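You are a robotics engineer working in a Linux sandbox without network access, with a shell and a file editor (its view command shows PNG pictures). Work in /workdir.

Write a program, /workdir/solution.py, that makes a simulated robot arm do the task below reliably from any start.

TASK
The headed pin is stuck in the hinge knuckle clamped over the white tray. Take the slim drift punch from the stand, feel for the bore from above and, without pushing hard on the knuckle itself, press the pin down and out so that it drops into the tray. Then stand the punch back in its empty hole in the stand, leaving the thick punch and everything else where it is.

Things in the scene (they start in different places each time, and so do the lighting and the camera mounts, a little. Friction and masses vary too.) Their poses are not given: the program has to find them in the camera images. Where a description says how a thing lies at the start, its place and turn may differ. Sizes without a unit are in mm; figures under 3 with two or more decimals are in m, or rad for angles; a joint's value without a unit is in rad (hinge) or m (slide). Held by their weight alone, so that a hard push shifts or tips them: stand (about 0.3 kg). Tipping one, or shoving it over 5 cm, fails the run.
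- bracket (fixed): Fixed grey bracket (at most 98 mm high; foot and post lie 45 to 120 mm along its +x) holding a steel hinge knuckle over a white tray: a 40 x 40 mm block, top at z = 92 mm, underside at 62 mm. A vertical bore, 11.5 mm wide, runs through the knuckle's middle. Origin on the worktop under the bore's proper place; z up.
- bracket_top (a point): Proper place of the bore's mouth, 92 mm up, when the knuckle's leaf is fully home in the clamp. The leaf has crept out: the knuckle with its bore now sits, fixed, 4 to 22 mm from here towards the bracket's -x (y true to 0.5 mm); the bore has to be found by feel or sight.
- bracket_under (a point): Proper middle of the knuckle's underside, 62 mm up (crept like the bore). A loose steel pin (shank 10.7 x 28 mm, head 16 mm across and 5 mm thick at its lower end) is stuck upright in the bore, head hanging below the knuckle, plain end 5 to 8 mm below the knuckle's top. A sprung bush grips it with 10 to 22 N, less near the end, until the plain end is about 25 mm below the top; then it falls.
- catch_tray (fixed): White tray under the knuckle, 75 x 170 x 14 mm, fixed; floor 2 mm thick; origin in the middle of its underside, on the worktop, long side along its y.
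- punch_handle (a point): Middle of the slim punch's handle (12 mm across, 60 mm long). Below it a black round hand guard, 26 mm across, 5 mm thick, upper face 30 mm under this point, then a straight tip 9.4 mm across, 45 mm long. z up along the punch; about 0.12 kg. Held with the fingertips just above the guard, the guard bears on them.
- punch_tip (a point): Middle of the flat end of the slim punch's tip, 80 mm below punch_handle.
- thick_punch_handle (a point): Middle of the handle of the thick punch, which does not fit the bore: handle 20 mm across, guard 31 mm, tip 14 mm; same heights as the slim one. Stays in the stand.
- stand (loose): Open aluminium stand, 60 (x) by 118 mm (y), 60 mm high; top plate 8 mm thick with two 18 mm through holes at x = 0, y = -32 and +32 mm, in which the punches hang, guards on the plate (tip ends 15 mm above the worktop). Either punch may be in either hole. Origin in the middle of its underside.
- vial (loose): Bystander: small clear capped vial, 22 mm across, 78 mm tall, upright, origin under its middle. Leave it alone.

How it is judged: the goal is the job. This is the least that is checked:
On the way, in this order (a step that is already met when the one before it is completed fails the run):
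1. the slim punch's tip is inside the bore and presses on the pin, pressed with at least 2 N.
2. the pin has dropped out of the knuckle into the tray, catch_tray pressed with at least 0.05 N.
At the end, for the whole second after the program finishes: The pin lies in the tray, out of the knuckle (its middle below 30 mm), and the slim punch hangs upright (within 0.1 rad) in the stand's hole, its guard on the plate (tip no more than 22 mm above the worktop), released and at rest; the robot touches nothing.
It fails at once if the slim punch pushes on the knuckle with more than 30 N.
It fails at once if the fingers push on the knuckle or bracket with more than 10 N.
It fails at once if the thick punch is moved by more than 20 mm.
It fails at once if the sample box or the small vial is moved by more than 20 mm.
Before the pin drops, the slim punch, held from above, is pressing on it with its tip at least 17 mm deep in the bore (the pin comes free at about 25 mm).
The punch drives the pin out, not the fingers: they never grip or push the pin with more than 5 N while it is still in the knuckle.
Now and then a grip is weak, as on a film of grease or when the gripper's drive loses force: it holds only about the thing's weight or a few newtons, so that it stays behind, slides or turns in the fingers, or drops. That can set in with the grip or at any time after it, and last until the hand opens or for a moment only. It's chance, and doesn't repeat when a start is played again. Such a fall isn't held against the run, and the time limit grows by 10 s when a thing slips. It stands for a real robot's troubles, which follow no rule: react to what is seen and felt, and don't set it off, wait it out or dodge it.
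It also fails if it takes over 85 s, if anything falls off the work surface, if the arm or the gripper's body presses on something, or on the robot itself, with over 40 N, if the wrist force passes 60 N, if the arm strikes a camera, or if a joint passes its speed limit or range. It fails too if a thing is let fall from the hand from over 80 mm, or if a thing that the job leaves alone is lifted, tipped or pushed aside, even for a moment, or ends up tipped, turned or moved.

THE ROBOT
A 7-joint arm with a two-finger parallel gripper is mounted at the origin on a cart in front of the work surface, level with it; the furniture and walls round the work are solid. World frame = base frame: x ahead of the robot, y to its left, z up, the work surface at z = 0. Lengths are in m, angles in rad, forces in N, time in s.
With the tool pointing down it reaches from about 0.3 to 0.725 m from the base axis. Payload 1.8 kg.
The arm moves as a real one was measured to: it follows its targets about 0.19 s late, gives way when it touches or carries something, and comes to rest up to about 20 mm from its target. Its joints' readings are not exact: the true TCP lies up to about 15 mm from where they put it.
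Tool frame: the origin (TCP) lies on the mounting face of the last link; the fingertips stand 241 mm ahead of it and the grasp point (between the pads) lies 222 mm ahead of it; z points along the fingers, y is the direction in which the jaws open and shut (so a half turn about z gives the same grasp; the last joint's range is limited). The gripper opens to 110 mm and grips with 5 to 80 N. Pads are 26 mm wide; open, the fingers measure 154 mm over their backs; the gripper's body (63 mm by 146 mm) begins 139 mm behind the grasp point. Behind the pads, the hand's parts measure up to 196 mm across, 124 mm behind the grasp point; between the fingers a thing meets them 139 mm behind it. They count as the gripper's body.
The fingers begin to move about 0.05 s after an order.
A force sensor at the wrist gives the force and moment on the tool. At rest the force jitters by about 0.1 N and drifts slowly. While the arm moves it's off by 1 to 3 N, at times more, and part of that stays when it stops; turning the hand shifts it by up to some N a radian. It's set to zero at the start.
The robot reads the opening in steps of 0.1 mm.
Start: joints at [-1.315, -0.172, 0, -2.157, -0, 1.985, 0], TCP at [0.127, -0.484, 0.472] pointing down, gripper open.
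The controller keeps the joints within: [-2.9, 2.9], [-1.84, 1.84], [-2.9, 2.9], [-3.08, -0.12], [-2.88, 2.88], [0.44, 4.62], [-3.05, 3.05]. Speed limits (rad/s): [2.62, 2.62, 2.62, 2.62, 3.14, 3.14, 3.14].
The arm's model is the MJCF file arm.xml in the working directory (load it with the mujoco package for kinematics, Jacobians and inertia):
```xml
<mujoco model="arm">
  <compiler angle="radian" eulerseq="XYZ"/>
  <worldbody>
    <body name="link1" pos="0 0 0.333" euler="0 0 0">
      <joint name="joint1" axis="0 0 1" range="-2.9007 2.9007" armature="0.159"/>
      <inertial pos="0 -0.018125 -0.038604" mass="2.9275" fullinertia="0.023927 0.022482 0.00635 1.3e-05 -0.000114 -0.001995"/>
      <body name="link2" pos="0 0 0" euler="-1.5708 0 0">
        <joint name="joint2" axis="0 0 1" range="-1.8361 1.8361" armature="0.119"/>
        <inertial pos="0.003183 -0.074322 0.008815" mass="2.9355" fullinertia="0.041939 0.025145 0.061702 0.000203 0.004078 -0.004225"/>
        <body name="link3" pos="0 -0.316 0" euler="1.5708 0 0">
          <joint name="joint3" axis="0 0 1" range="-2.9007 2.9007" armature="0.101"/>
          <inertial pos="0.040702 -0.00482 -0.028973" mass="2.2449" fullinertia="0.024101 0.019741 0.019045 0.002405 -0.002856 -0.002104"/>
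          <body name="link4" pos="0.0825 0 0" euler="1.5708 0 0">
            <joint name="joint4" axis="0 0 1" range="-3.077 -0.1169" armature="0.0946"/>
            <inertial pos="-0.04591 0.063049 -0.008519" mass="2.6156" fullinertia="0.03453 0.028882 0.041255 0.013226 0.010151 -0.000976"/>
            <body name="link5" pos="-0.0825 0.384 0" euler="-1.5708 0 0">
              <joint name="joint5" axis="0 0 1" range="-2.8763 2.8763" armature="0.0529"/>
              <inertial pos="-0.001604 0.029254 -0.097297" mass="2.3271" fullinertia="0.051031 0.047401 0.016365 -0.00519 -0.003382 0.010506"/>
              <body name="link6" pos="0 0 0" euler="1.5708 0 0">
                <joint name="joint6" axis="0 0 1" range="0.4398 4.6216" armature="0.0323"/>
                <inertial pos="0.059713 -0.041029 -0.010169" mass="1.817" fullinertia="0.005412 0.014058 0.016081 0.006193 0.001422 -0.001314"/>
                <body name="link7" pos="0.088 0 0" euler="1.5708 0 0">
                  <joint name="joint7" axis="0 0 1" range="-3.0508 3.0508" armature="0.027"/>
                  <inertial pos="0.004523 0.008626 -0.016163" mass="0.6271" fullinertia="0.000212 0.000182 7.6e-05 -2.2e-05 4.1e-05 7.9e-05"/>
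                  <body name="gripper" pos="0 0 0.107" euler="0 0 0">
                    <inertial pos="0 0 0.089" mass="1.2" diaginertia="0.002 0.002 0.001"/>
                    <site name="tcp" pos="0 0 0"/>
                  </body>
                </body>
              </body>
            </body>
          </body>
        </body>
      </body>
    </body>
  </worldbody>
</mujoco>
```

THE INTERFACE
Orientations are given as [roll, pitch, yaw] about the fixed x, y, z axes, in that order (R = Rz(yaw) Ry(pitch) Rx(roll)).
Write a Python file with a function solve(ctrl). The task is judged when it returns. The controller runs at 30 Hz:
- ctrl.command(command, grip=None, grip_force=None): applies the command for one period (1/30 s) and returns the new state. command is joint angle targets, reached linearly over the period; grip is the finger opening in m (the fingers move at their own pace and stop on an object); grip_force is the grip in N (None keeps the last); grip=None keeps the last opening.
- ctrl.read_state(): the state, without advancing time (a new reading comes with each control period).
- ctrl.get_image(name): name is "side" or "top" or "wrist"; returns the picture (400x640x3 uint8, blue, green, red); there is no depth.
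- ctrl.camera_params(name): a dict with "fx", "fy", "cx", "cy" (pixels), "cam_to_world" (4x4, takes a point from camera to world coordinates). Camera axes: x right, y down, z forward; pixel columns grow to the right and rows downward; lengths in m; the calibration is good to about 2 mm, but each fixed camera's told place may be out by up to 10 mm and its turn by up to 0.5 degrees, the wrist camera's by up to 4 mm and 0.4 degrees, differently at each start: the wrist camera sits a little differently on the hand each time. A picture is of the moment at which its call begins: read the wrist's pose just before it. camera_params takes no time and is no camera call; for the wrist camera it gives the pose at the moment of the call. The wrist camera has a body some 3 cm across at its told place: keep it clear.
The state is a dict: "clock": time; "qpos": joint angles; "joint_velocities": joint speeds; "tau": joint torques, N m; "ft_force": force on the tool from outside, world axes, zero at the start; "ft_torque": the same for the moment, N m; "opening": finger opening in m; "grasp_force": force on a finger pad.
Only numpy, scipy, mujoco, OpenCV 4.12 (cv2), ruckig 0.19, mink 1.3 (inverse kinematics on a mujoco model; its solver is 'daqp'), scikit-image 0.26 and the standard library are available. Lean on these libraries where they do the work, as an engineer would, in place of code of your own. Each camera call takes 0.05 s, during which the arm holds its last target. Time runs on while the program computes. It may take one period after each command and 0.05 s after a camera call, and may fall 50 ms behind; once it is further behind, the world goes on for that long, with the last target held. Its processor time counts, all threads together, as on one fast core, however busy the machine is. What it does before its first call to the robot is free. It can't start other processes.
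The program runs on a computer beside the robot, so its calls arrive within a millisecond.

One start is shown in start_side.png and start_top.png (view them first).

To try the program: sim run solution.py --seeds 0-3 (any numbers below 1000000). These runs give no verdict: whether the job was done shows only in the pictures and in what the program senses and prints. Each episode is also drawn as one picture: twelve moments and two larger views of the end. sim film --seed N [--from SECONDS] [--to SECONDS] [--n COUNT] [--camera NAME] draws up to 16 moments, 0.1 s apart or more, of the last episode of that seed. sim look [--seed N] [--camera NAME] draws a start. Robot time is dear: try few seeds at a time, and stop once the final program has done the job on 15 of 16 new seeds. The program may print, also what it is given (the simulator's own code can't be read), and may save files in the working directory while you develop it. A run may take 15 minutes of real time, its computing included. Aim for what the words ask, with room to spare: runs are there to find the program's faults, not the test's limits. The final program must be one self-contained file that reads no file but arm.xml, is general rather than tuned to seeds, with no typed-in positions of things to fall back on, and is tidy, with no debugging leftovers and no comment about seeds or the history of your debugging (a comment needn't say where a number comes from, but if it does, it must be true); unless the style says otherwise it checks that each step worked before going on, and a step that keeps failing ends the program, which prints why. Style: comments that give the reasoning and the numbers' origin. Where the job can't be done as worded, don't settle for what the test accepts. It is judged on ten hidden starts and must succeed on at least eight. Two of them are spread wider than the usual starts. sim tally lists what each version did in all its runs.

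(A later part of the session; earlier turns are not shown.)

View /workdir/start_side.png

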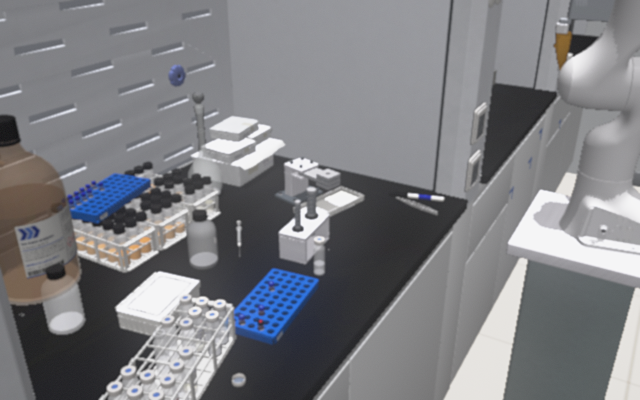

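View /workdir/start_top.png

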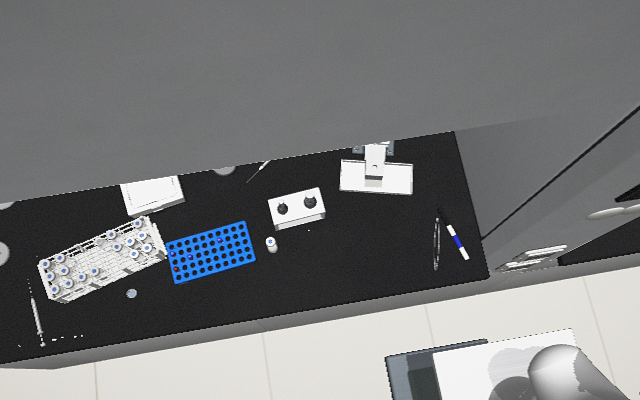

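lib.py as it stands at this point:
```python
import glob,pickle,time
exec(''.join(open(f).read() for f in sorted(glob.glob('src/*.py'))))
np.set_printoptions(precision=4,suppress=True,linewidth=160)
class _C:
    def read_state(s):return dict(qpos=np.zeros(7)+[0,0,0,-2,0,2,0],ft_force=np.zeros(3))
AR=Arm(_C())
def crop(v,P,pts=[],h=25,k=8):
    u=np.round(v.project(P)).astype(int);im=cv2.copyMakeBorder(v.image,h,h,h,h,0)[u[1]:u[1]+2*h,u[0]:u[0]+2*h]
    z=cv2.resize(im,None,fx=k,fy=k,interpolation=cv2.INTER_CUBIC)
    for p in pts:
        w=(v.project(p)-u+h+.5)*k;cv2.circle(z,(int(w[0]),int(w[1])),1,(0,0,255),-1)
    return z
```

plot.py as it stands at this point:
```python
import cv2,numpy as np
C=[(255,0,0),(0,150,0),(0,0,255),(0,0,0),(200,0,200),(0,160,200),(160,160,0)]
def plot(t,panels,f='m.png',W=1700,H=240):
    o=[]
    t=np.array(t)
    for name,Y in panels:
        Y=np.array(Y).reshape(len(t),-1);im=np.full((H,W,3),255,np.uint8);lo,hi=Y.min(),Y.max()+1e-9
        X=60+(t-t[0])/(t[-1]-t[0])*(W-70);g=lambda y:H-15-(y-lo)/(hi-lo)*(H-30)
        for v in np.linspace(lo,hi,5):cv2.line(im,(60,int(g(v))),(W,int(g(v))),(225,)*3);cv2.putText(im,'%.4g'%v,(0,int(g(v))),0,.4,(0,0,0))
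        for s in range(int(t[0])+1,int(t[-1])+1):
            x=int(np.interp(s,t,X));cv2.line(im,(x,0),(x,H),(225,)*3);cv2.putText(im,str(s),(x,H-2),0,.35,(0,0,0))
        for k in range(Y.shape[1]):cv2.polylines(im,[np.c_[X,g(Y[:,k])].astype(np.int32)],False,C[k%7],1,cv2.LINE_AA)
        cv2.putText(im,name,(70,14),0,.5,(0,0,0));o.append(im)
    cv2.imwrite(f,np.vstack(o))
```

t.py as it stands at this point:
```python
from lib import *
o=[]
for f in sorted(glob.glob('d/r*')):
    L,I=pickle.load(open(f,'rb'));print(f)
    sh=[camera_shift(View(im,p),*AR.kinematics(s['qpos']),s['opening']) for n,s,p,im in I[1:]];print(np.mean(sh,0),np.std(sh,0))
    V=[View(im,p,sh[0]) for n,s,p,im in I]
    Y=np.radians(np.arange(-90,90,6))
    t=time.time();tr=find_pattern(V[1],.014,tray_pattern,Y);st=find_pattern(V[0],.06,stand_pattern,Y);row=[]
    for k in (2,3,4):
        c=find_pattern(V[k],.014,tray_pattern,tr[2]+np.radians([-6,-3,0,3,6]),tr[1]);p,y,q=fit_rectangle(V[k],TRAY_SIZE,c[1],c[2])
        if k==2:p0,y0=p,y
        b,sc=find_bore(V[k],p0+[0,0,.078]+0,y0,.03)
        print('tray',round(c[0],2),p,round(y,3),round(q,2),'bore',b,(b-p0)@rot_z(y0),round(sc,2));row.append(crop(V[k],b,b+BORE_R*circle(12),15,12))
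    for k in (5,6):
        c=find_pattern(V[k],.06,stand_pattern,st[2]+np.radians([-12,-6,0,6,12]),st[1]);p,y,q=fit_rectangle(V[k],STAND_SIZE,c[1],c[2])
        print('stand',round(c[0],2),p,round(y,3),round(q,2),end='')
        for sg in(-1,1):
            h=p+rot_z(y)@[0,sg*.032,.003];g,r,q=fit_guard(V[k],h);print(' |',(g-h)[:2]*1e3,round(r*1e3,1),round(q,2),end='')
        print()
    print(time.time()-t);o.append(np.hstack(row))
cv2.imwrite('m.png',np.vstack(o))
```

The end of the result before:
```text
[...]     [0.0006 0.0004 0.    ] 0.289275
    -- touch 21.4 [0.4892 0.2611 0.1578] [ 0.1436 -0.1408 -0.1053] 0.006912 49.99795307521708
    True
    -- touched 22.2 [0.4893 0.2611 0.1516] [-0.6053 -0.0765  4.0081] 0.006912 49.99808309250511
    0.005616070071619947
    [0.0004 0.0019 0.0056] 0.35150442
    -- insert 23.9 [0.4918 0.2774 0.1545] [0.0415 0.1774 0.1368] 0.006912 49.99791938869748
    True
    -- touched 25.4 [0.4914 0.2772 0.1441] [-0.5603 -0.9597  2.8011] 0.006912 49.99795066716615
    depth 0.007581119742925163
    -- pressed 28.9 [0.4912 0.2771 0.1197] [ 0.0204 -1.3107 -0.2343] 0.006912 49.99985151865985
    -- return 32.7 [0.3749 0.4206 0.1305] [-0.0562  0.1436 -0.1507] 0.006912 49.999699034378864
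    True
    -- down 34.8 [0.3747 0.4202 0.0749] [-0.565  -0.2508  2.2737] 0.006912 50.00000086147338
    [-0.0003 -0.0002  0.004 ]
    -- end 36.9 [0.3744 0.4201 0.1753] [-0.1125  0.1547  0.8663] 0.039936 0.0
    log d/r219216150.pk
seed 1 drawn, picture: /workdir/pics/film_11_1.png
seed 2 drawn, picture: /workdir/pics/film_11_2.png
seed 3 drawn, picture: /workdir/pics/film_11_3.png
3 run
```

```bash
cd /workdir; cat > t.py <<'E'
from lib import *
from plot import plot
o=[];P=[]
for j,f in enumerate(sorted(glob.glob('d/r*'))):
    L,I=pickle.load(open(f,'rb'));print([round(i[1]['clock'],1) for i in I])
    o.append(np.hstack([cv2.resize(I[k][3][170:280,255:340],None,fx=3.7,fy=3.7,interpolation=cv2.INTER_CUBIC) for k in (6,7,8,9,10,11)]))
    L=[l for l in L if l[2]['clock']>14];t=[l[2]['clock'] for l in L]
    plot(t,[('open',[min(l[2]['opening'],.013)*1e3 for l in L]),('gf',[max(45,l[2]['grasp_force']) for l in L]),('F',[l[2]['ft_force'] for l in L]),('z',[AR.kinematics(l[2]['qpos'])[0][2] for l in L])],f'p{j}.png',H=140)
    P.append(cv2.imread(f'p{j}.png'))
cv2.imwrite('m.png',np.vstack(o));cv2.imwrite('m2.png',np.vstack(P))
E
python t.py
```

View /workdir/m.png

View /workdir/m2.png

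View /workdir/pics/film_11_3.png

```text
[0.0, 6.0, 8.4, 11.0, 12.4, 13.8, 16.7, 18.4, 20.9, 22.3, 23.9, 24.9, 25.8, 28.5, 32.6]
[0.0, 6.0, 8.7, 11.2, 12.6, 14.0, 16.8, 18.5, 20.9, 22.0, 23.4, 24.3, 25.2, 27.7, 31.7]
[0.0, 6.0, 8.4, 10.9, 13.2, 14.6, 17.2, 18.9, 21.4, 22.5, 23.9, 25.6, 28.9, 30.2, 32.7, 36.9]
```

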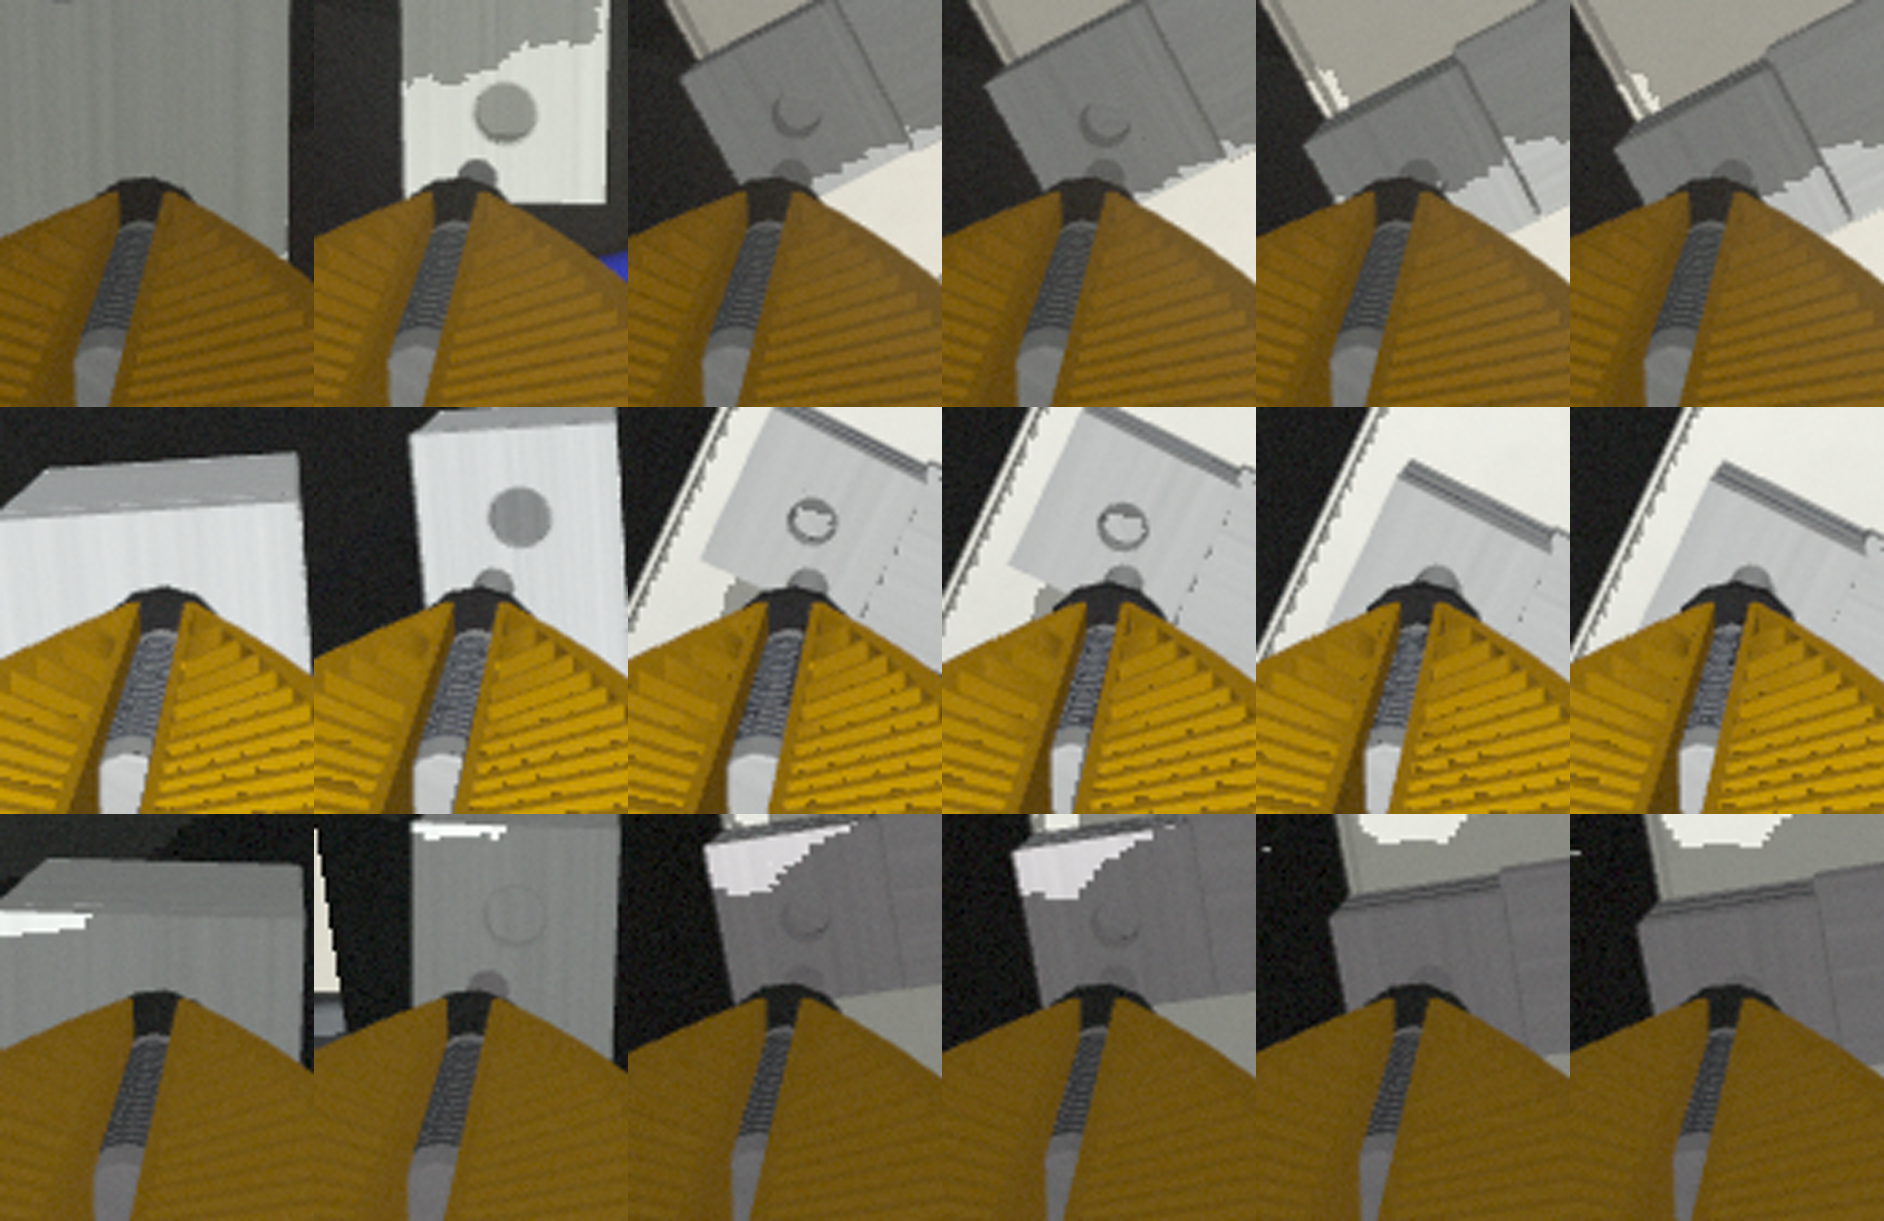

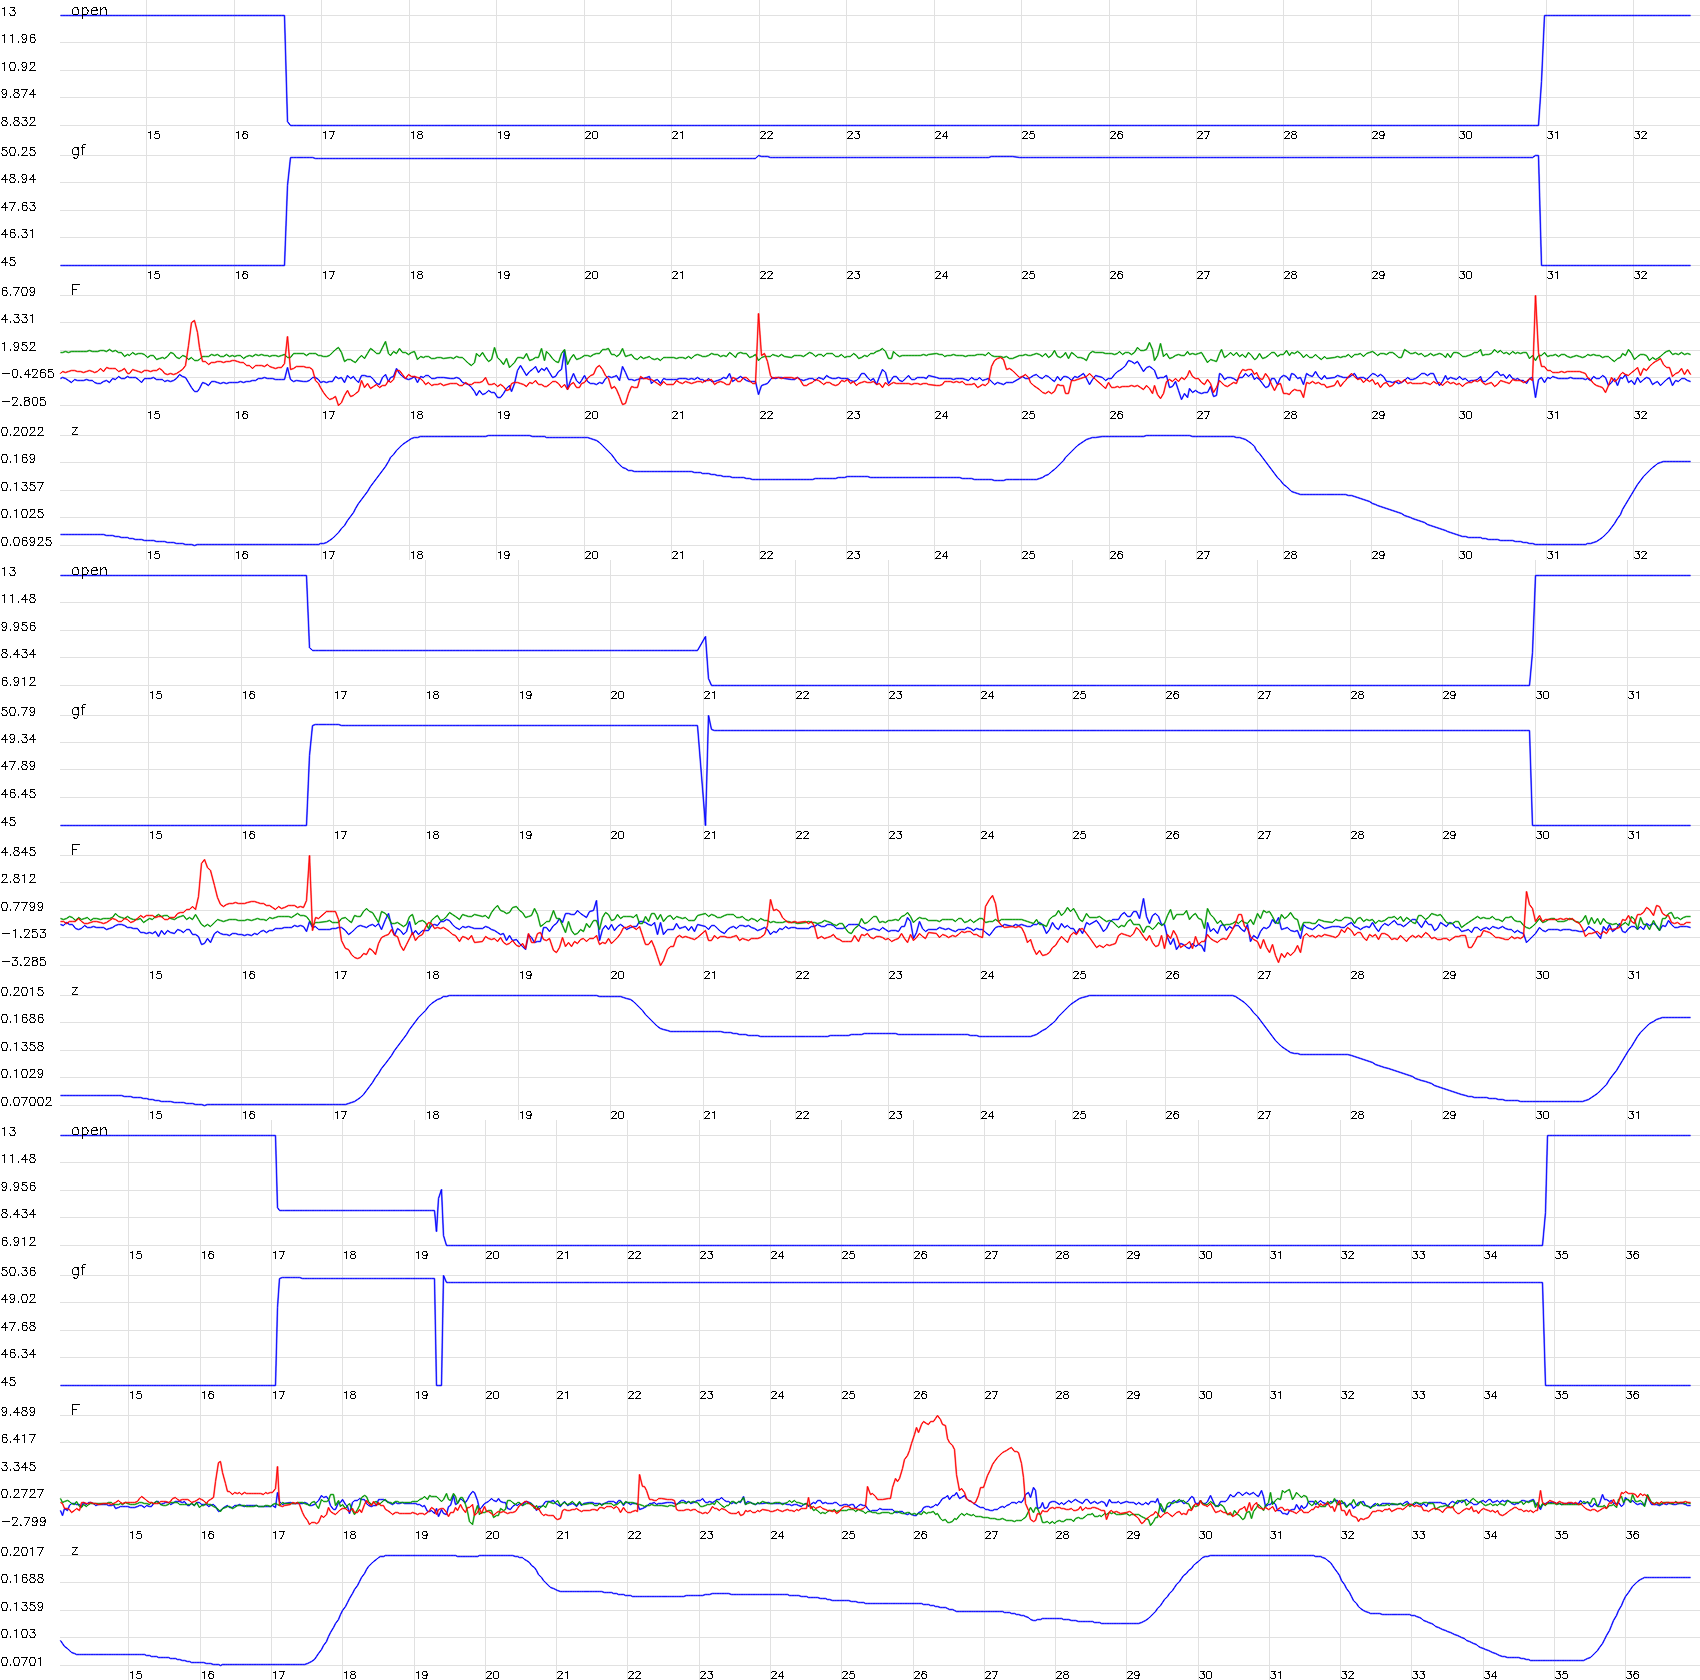

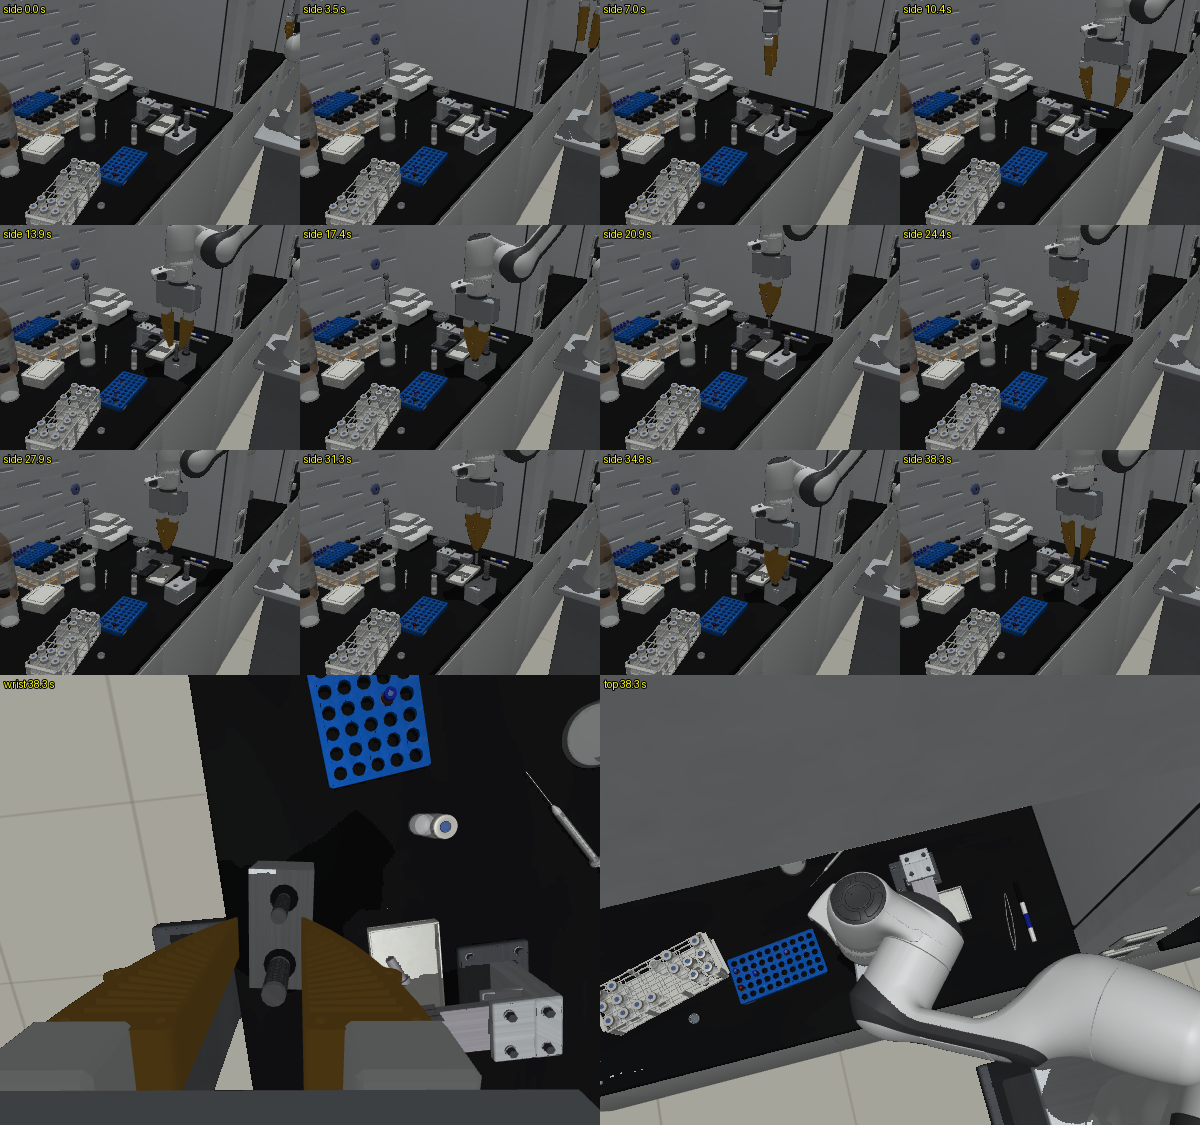

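```bash
cd /workdir; cat > t.py <<'E'
from lib import *
for j,f in enumerate(sorted(glob.glob('d/r*'))):
    L,I=pickle.load(open(f,'rb'))
    for a,b in zip(L,L[1:]):
        s=b[2]
        if s['clock']>16.4 and (abs(s['grasp_force']-a[2]['grasp_force'])>.3 or s['opening']!=a[2]['opening']) and s['opening']<.018:print(j,round(s['clock'],2),s['opening'],round(s['grasp_force'],2),s['ft_force'])
    if j==2:
        for l in L[::3]:
            if 25<l[2]['clock']<29:print(round(l[2]['clock'],2),AR.kinematics(l[2]['qpos'])[0],l[2]['ft_force'])
E
python t.py
```

```text
0 16.57 0.015359999999999999 0.51 [-0.5599  1.5617  0.7682]
0 16.61 0.00896 48.79 [0.4145 1.2798 3.1483]
0 16.64 0.008832 50.12 [-0.5877  1.3459  0.2945]
0 30.94 0.010496 4.04 [-0.4238  1.4803  0.5015]
0 30.98 0.01792 0.34 [-0.8212  1.6945  0.5504]
1 16.71 0.015359999999999999 1.07 [-0.7973  0.2956  1.4867]
1 16.74 0.00896 48.67 [-0.0742 -0.0084  4.8451]
1 16.77 0.008832 50.24 [-0.5389 -0.3552 -0.7313]
1 21.02 0.0096 11.3 [-0.4378  0.4919 -0.7301]
1 21.06 0.0072959999999999995 50.79 [-0.6916  0.2672 -1.4631]
1 21.09 0.006912 50.0 [-0.3701  0.4817 -1.4919]
1 29.98 0.008704 15.09 [-1.2091 -0.4203  0.8651]
1 30.01 0.016128 0.0 [-0.9727 -0.1903 -0.0842]
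2 17.05 0.015359999999999999 1.1 [-0.8097 -0.4164  1.2732]
2 17.08 0.00896 48.79 [ 0.8654 -0.4877  3.6962]
2 17.12 0.008832 50.21 [-0.2285 -0.6663 -0.5792]
2 19.32 0.007679999999999999 37.64 [-0.9851  0.3719 -1.622 ]
2 19.35 0.009472 11.73 [-1.7988  0.1674 -1.0399]
2 19.38 0.009984 7.51 [-1.0844 -0.1964 -1.003 ]
2 19.42 0.007424 50.36 [-1.5554  0.0375 -1.0044]
2 19.45 0.006912 50.01 [-1.6639  0.7724 -1.3706]
2 34.87 0.008704 15.16 [-0.3613 -0.5815 -0.5357]
2 34.9 0.016128 0.0 [-0.2566 -0.3962 -0.3195]
25.07 [0.4913 0.2771 0.147 ] [-0.5129 -1.1363 -0.7283]
25.17 [0.4912 0.2771 0.146 ] [-0.548  -1.1084 -1.0031]
25.27 [0.4913 0.2771 0.1449] [-0.4819 -1.2128 -1.0619]
25.37 [0.4914 0.2772 0.1441] [-0.949  -1.3262  1.5423]
25.47 [0.4914 0.2772 0.1441] [-1.1285 -1.3766  0.4047]
25.57 [0.4914 0.2772 0.1441] [-1.0786 -1.3605  0.0934]
25.72 [0.4913 0.2772 0.144 ] [-1.0248 -1.5354  1.3545]
25.82 [0.4913 0.2772 0.1439] [-1.2794 -1.446   2.3932]
25.92 [0.4913 0.2772 0.1438] [-1.5888 -1.4186  4.928 ]
26.02 [0.4913 0.2771 0.1436] [-1.7199 -1.5106  7.2855]
26.12 [0.4913 0.2772 0.1433] [-1.2491 -1.6211  8.476 ]
26.22 [0.4911 0.2771 0.142 ] [-0.7453 -1.3571  8.4294]
26.32 [0.4911 0.277  0.1402] [-0.5574 -1.6023  9.0582]
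26.42 [0.4913 0.2771 0.139 ] [ 0.1251 -2.2693  8.4587]
26.52 [0.4912 0.277  0.137 ] [ 0.08   -2.5492  6.4291]
26.62 [0.4908 0.2767 0.1347] [ 0.8338 -2.1615  2.7979]
26.72 [0.4906 0.2766 0.1342] [ 0.4602 -1.7036  0.828 ]
26.82 [0.4906 0.2767 0.1343] [-0.2105 -1.6919 -0.2091]
26.92 [0.4907 0.2767 0.1342] [-0.7164 -1.8169  0.5242]
27.02 [0.4909 0.2768 0.1341] [-1.0469 -1.9331  2.0437]
27.12 [0.4909 0.2768 0.134 ] [-1.1707 -2.0192  4.0016]
27.22 [0.4909 0.2768 0.1338] [-0.8333 -2.2216  4.9852]
27.32 [0.4911 0.2769 0.1329] [-0.6626 -2.3314  5.5641]
27.42 [0.4912 0.277  0.1314] [-0.2979 -2.401   5.4624]
27.52 [0.4913 0.277  0.1297] [-0.2959 -2.3196  4.0952]
27.62 [0.4904 0.2765 0.1264] [ 0.8267 -1.2971 -1.1908]
27.72 [0.4896 0.2761 0.1237] [ 1.0398 -0.8083 -2.2438]
27.82 [0.4912 0.2771 0.1254] [-0.2747 -2.5483 -1.2117]
27.92 [0.4915 0.2772 0.1261] [-0.3129 -2.6572 -0.9259]
28.02 [0.4913 0.2771 0.1257] [-0.2623 -2.4572 -0.8493]
28.12 [0.4912 0.2771 0.1248] [-0.5629 -2.4264 -1.0046]
28.22 [0.4913 0.2771 0.1237] [-0.3402 -2.1743 -0.9315]
28.32 [0.4912 0.2771 0.1227] [-0.1246 -2.0032 -1.0854]
28.42 [0.4911 0.277  0.1222] [ 0.0104 -1.8036 -0.8767]
28.52 [0.4912 0.277  0.1216] [-0.2347 -1.5586 -0.8034]
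28.62 [0.4913 0.2771 0.1205] [-0.2485 -1.7392 -1.0948]
28.72 [0.4911 0.277  0.1196] [-0.6771 -1.5974 -2.1815]
28.82 [0.4912 0.2771 0.1197] [-0.2706 -1.4499 -1.3785]
28.92 [0.4912 0.2771 0.1197] [-0.3682 -1.6772 -1.493 ]
```

```bash
cd /workdir; cat >> src/c_measure.py <<'E'


def towards_camera(view, point, count, span):
    """Level spokes on the side of point that faces the camera."""
    x, y, _ = view.origin - point
    return circle(count, span, np.arctan2(y, x))


def find_held_guard(view, pos):
    """How far below the fingertips at pos the guard of the held punch appears to be.

    Only its front edge shows, and only against a light background. Returns None without one.
    """
    spokes = towards_camera(view, pos, 11, 1.2)
    gaps = np.arange(-0.015, 0.058, 0.00025)
    centres = pos - (gaps[:, None] + GUARD_THICKNESS) * UP
    inner, outer = (view.sample(centres[:, None] + (SLIM_GUARD_R + r) * spokes) for r in (-0.0008, 0.0008))
    # The tip hides the middle of the edge, hence the median. The guard is black (under 75).
    score = np.median(np.log((outer + 10) / (inner + 10)) * (inner < 75), axis=1)
    score = ndimage.gaussian_filter1d(score, 4)
    return gaps[score.argmax()] if score.max() > 0.2 else None


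def find_tip(view, guess, reach=0.004):
    """Middle of the held punch's flat end, at the level of guess; None if it does not show.

    It shows as half a disc beyond the guard, darker than what lies behind it.
    """
    spokes = towards_camera(view, guess, 17, 2.4)
    steps = np.arange(-reach, reach, 0.0001)
    places = guess + grid(steps, steps, 0).reshape(-1, 3)
    inner, outer = (view.sample(places[:, None] + (TIP_R + r) * spokes) for r in (-0.0007, 0.0007))
    # Spokes that fall on the black guard do not count.
    black = np.percentile(view.sample(guess + grid(steps * 3, steps * 3, 0)), 3)
    score = (np.tanh(np.log(outer / (inner + 1) + 1e-3) / 0.25) * (inner > black + 25)).mean(axis=1)
    best = score > 0.95 * score.max()
    return places[best].mean(axis=0) if score.max() > 0.2 else None
E
cat > t.py <<'E'
from lib import *
o=[]
for f in sorted(glob.glob('d/r*')):
    L,I=pickle.load(open(f,'rb'));print(f)
    n,s,p,im=I[1];sh=camera_shift(View(im,p),*AR.kinematics(s['qpos']),s['opening']);row=[]
    for k in (6,7,8,9,10):
        n,s,p,im=I[k];v=View(im,p,sh);pos,R=AR.kinematics(s['qpos']);g=find_held_guard(v,pos)
        gs=pos-(.05+(.004 if s['opening']<.008 else 0))*UP
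        t=find_tip(v,gs);print(k,g,None if t is None else (t-gs)@R*1e3)
        row.append(crop(v,gs,[] if t is None else t+TIP_R*circle(12),15,12))
    o.append(np.hstack(row))
cv2.imwrite('m.png',np.vstack(o))
E
python t.py
```

View /workdir/m.png

```text
d/r219207614.pk
6 0.004500000000000018 [-3.5908  1.7273 -0.0002]
7 0.004500000000000018 [ 1.4811 -0.4615 -0.0002]
8 0.004750000000000018 [ 1.6629 -0.2623  0.0006]
9 0.005000000000000018 [ 1.7814 -0.3631  0.0009]
10 0.004750000000000018 [ 1.7255 -0.3518 -0.0004]
d/r219209559.pk
6 0.004750000000000018 [-2.5812  0.0392  0.0004]
7 0.005000000000000018 [ 1.6462 -0.0644 -0.0007]
8 0.0052500000000000185 [1.7296 0.0458 0.0003]
9 0.008000000000000021 [1.4752 0.1079 0.0004]
10 0.008250000000000021 [ 1.4813  0.0871 -0.0001]
d/r219216150.pk
6 -0.00024999999999998634 [-3.2074 -1.9159 -0.002 ]
7 1.3877787807814457e-17 [ 0.5009  0.0239 -0.0004]
8 0.004750000000000018 [-2.6403 -1.6833 -0.0011]
9 0.004250000000000018 [-2.7636 -1.4186 -0.0022]
10 0.004500000000000018 [-2.686  -1.4024 -0.0002]
```

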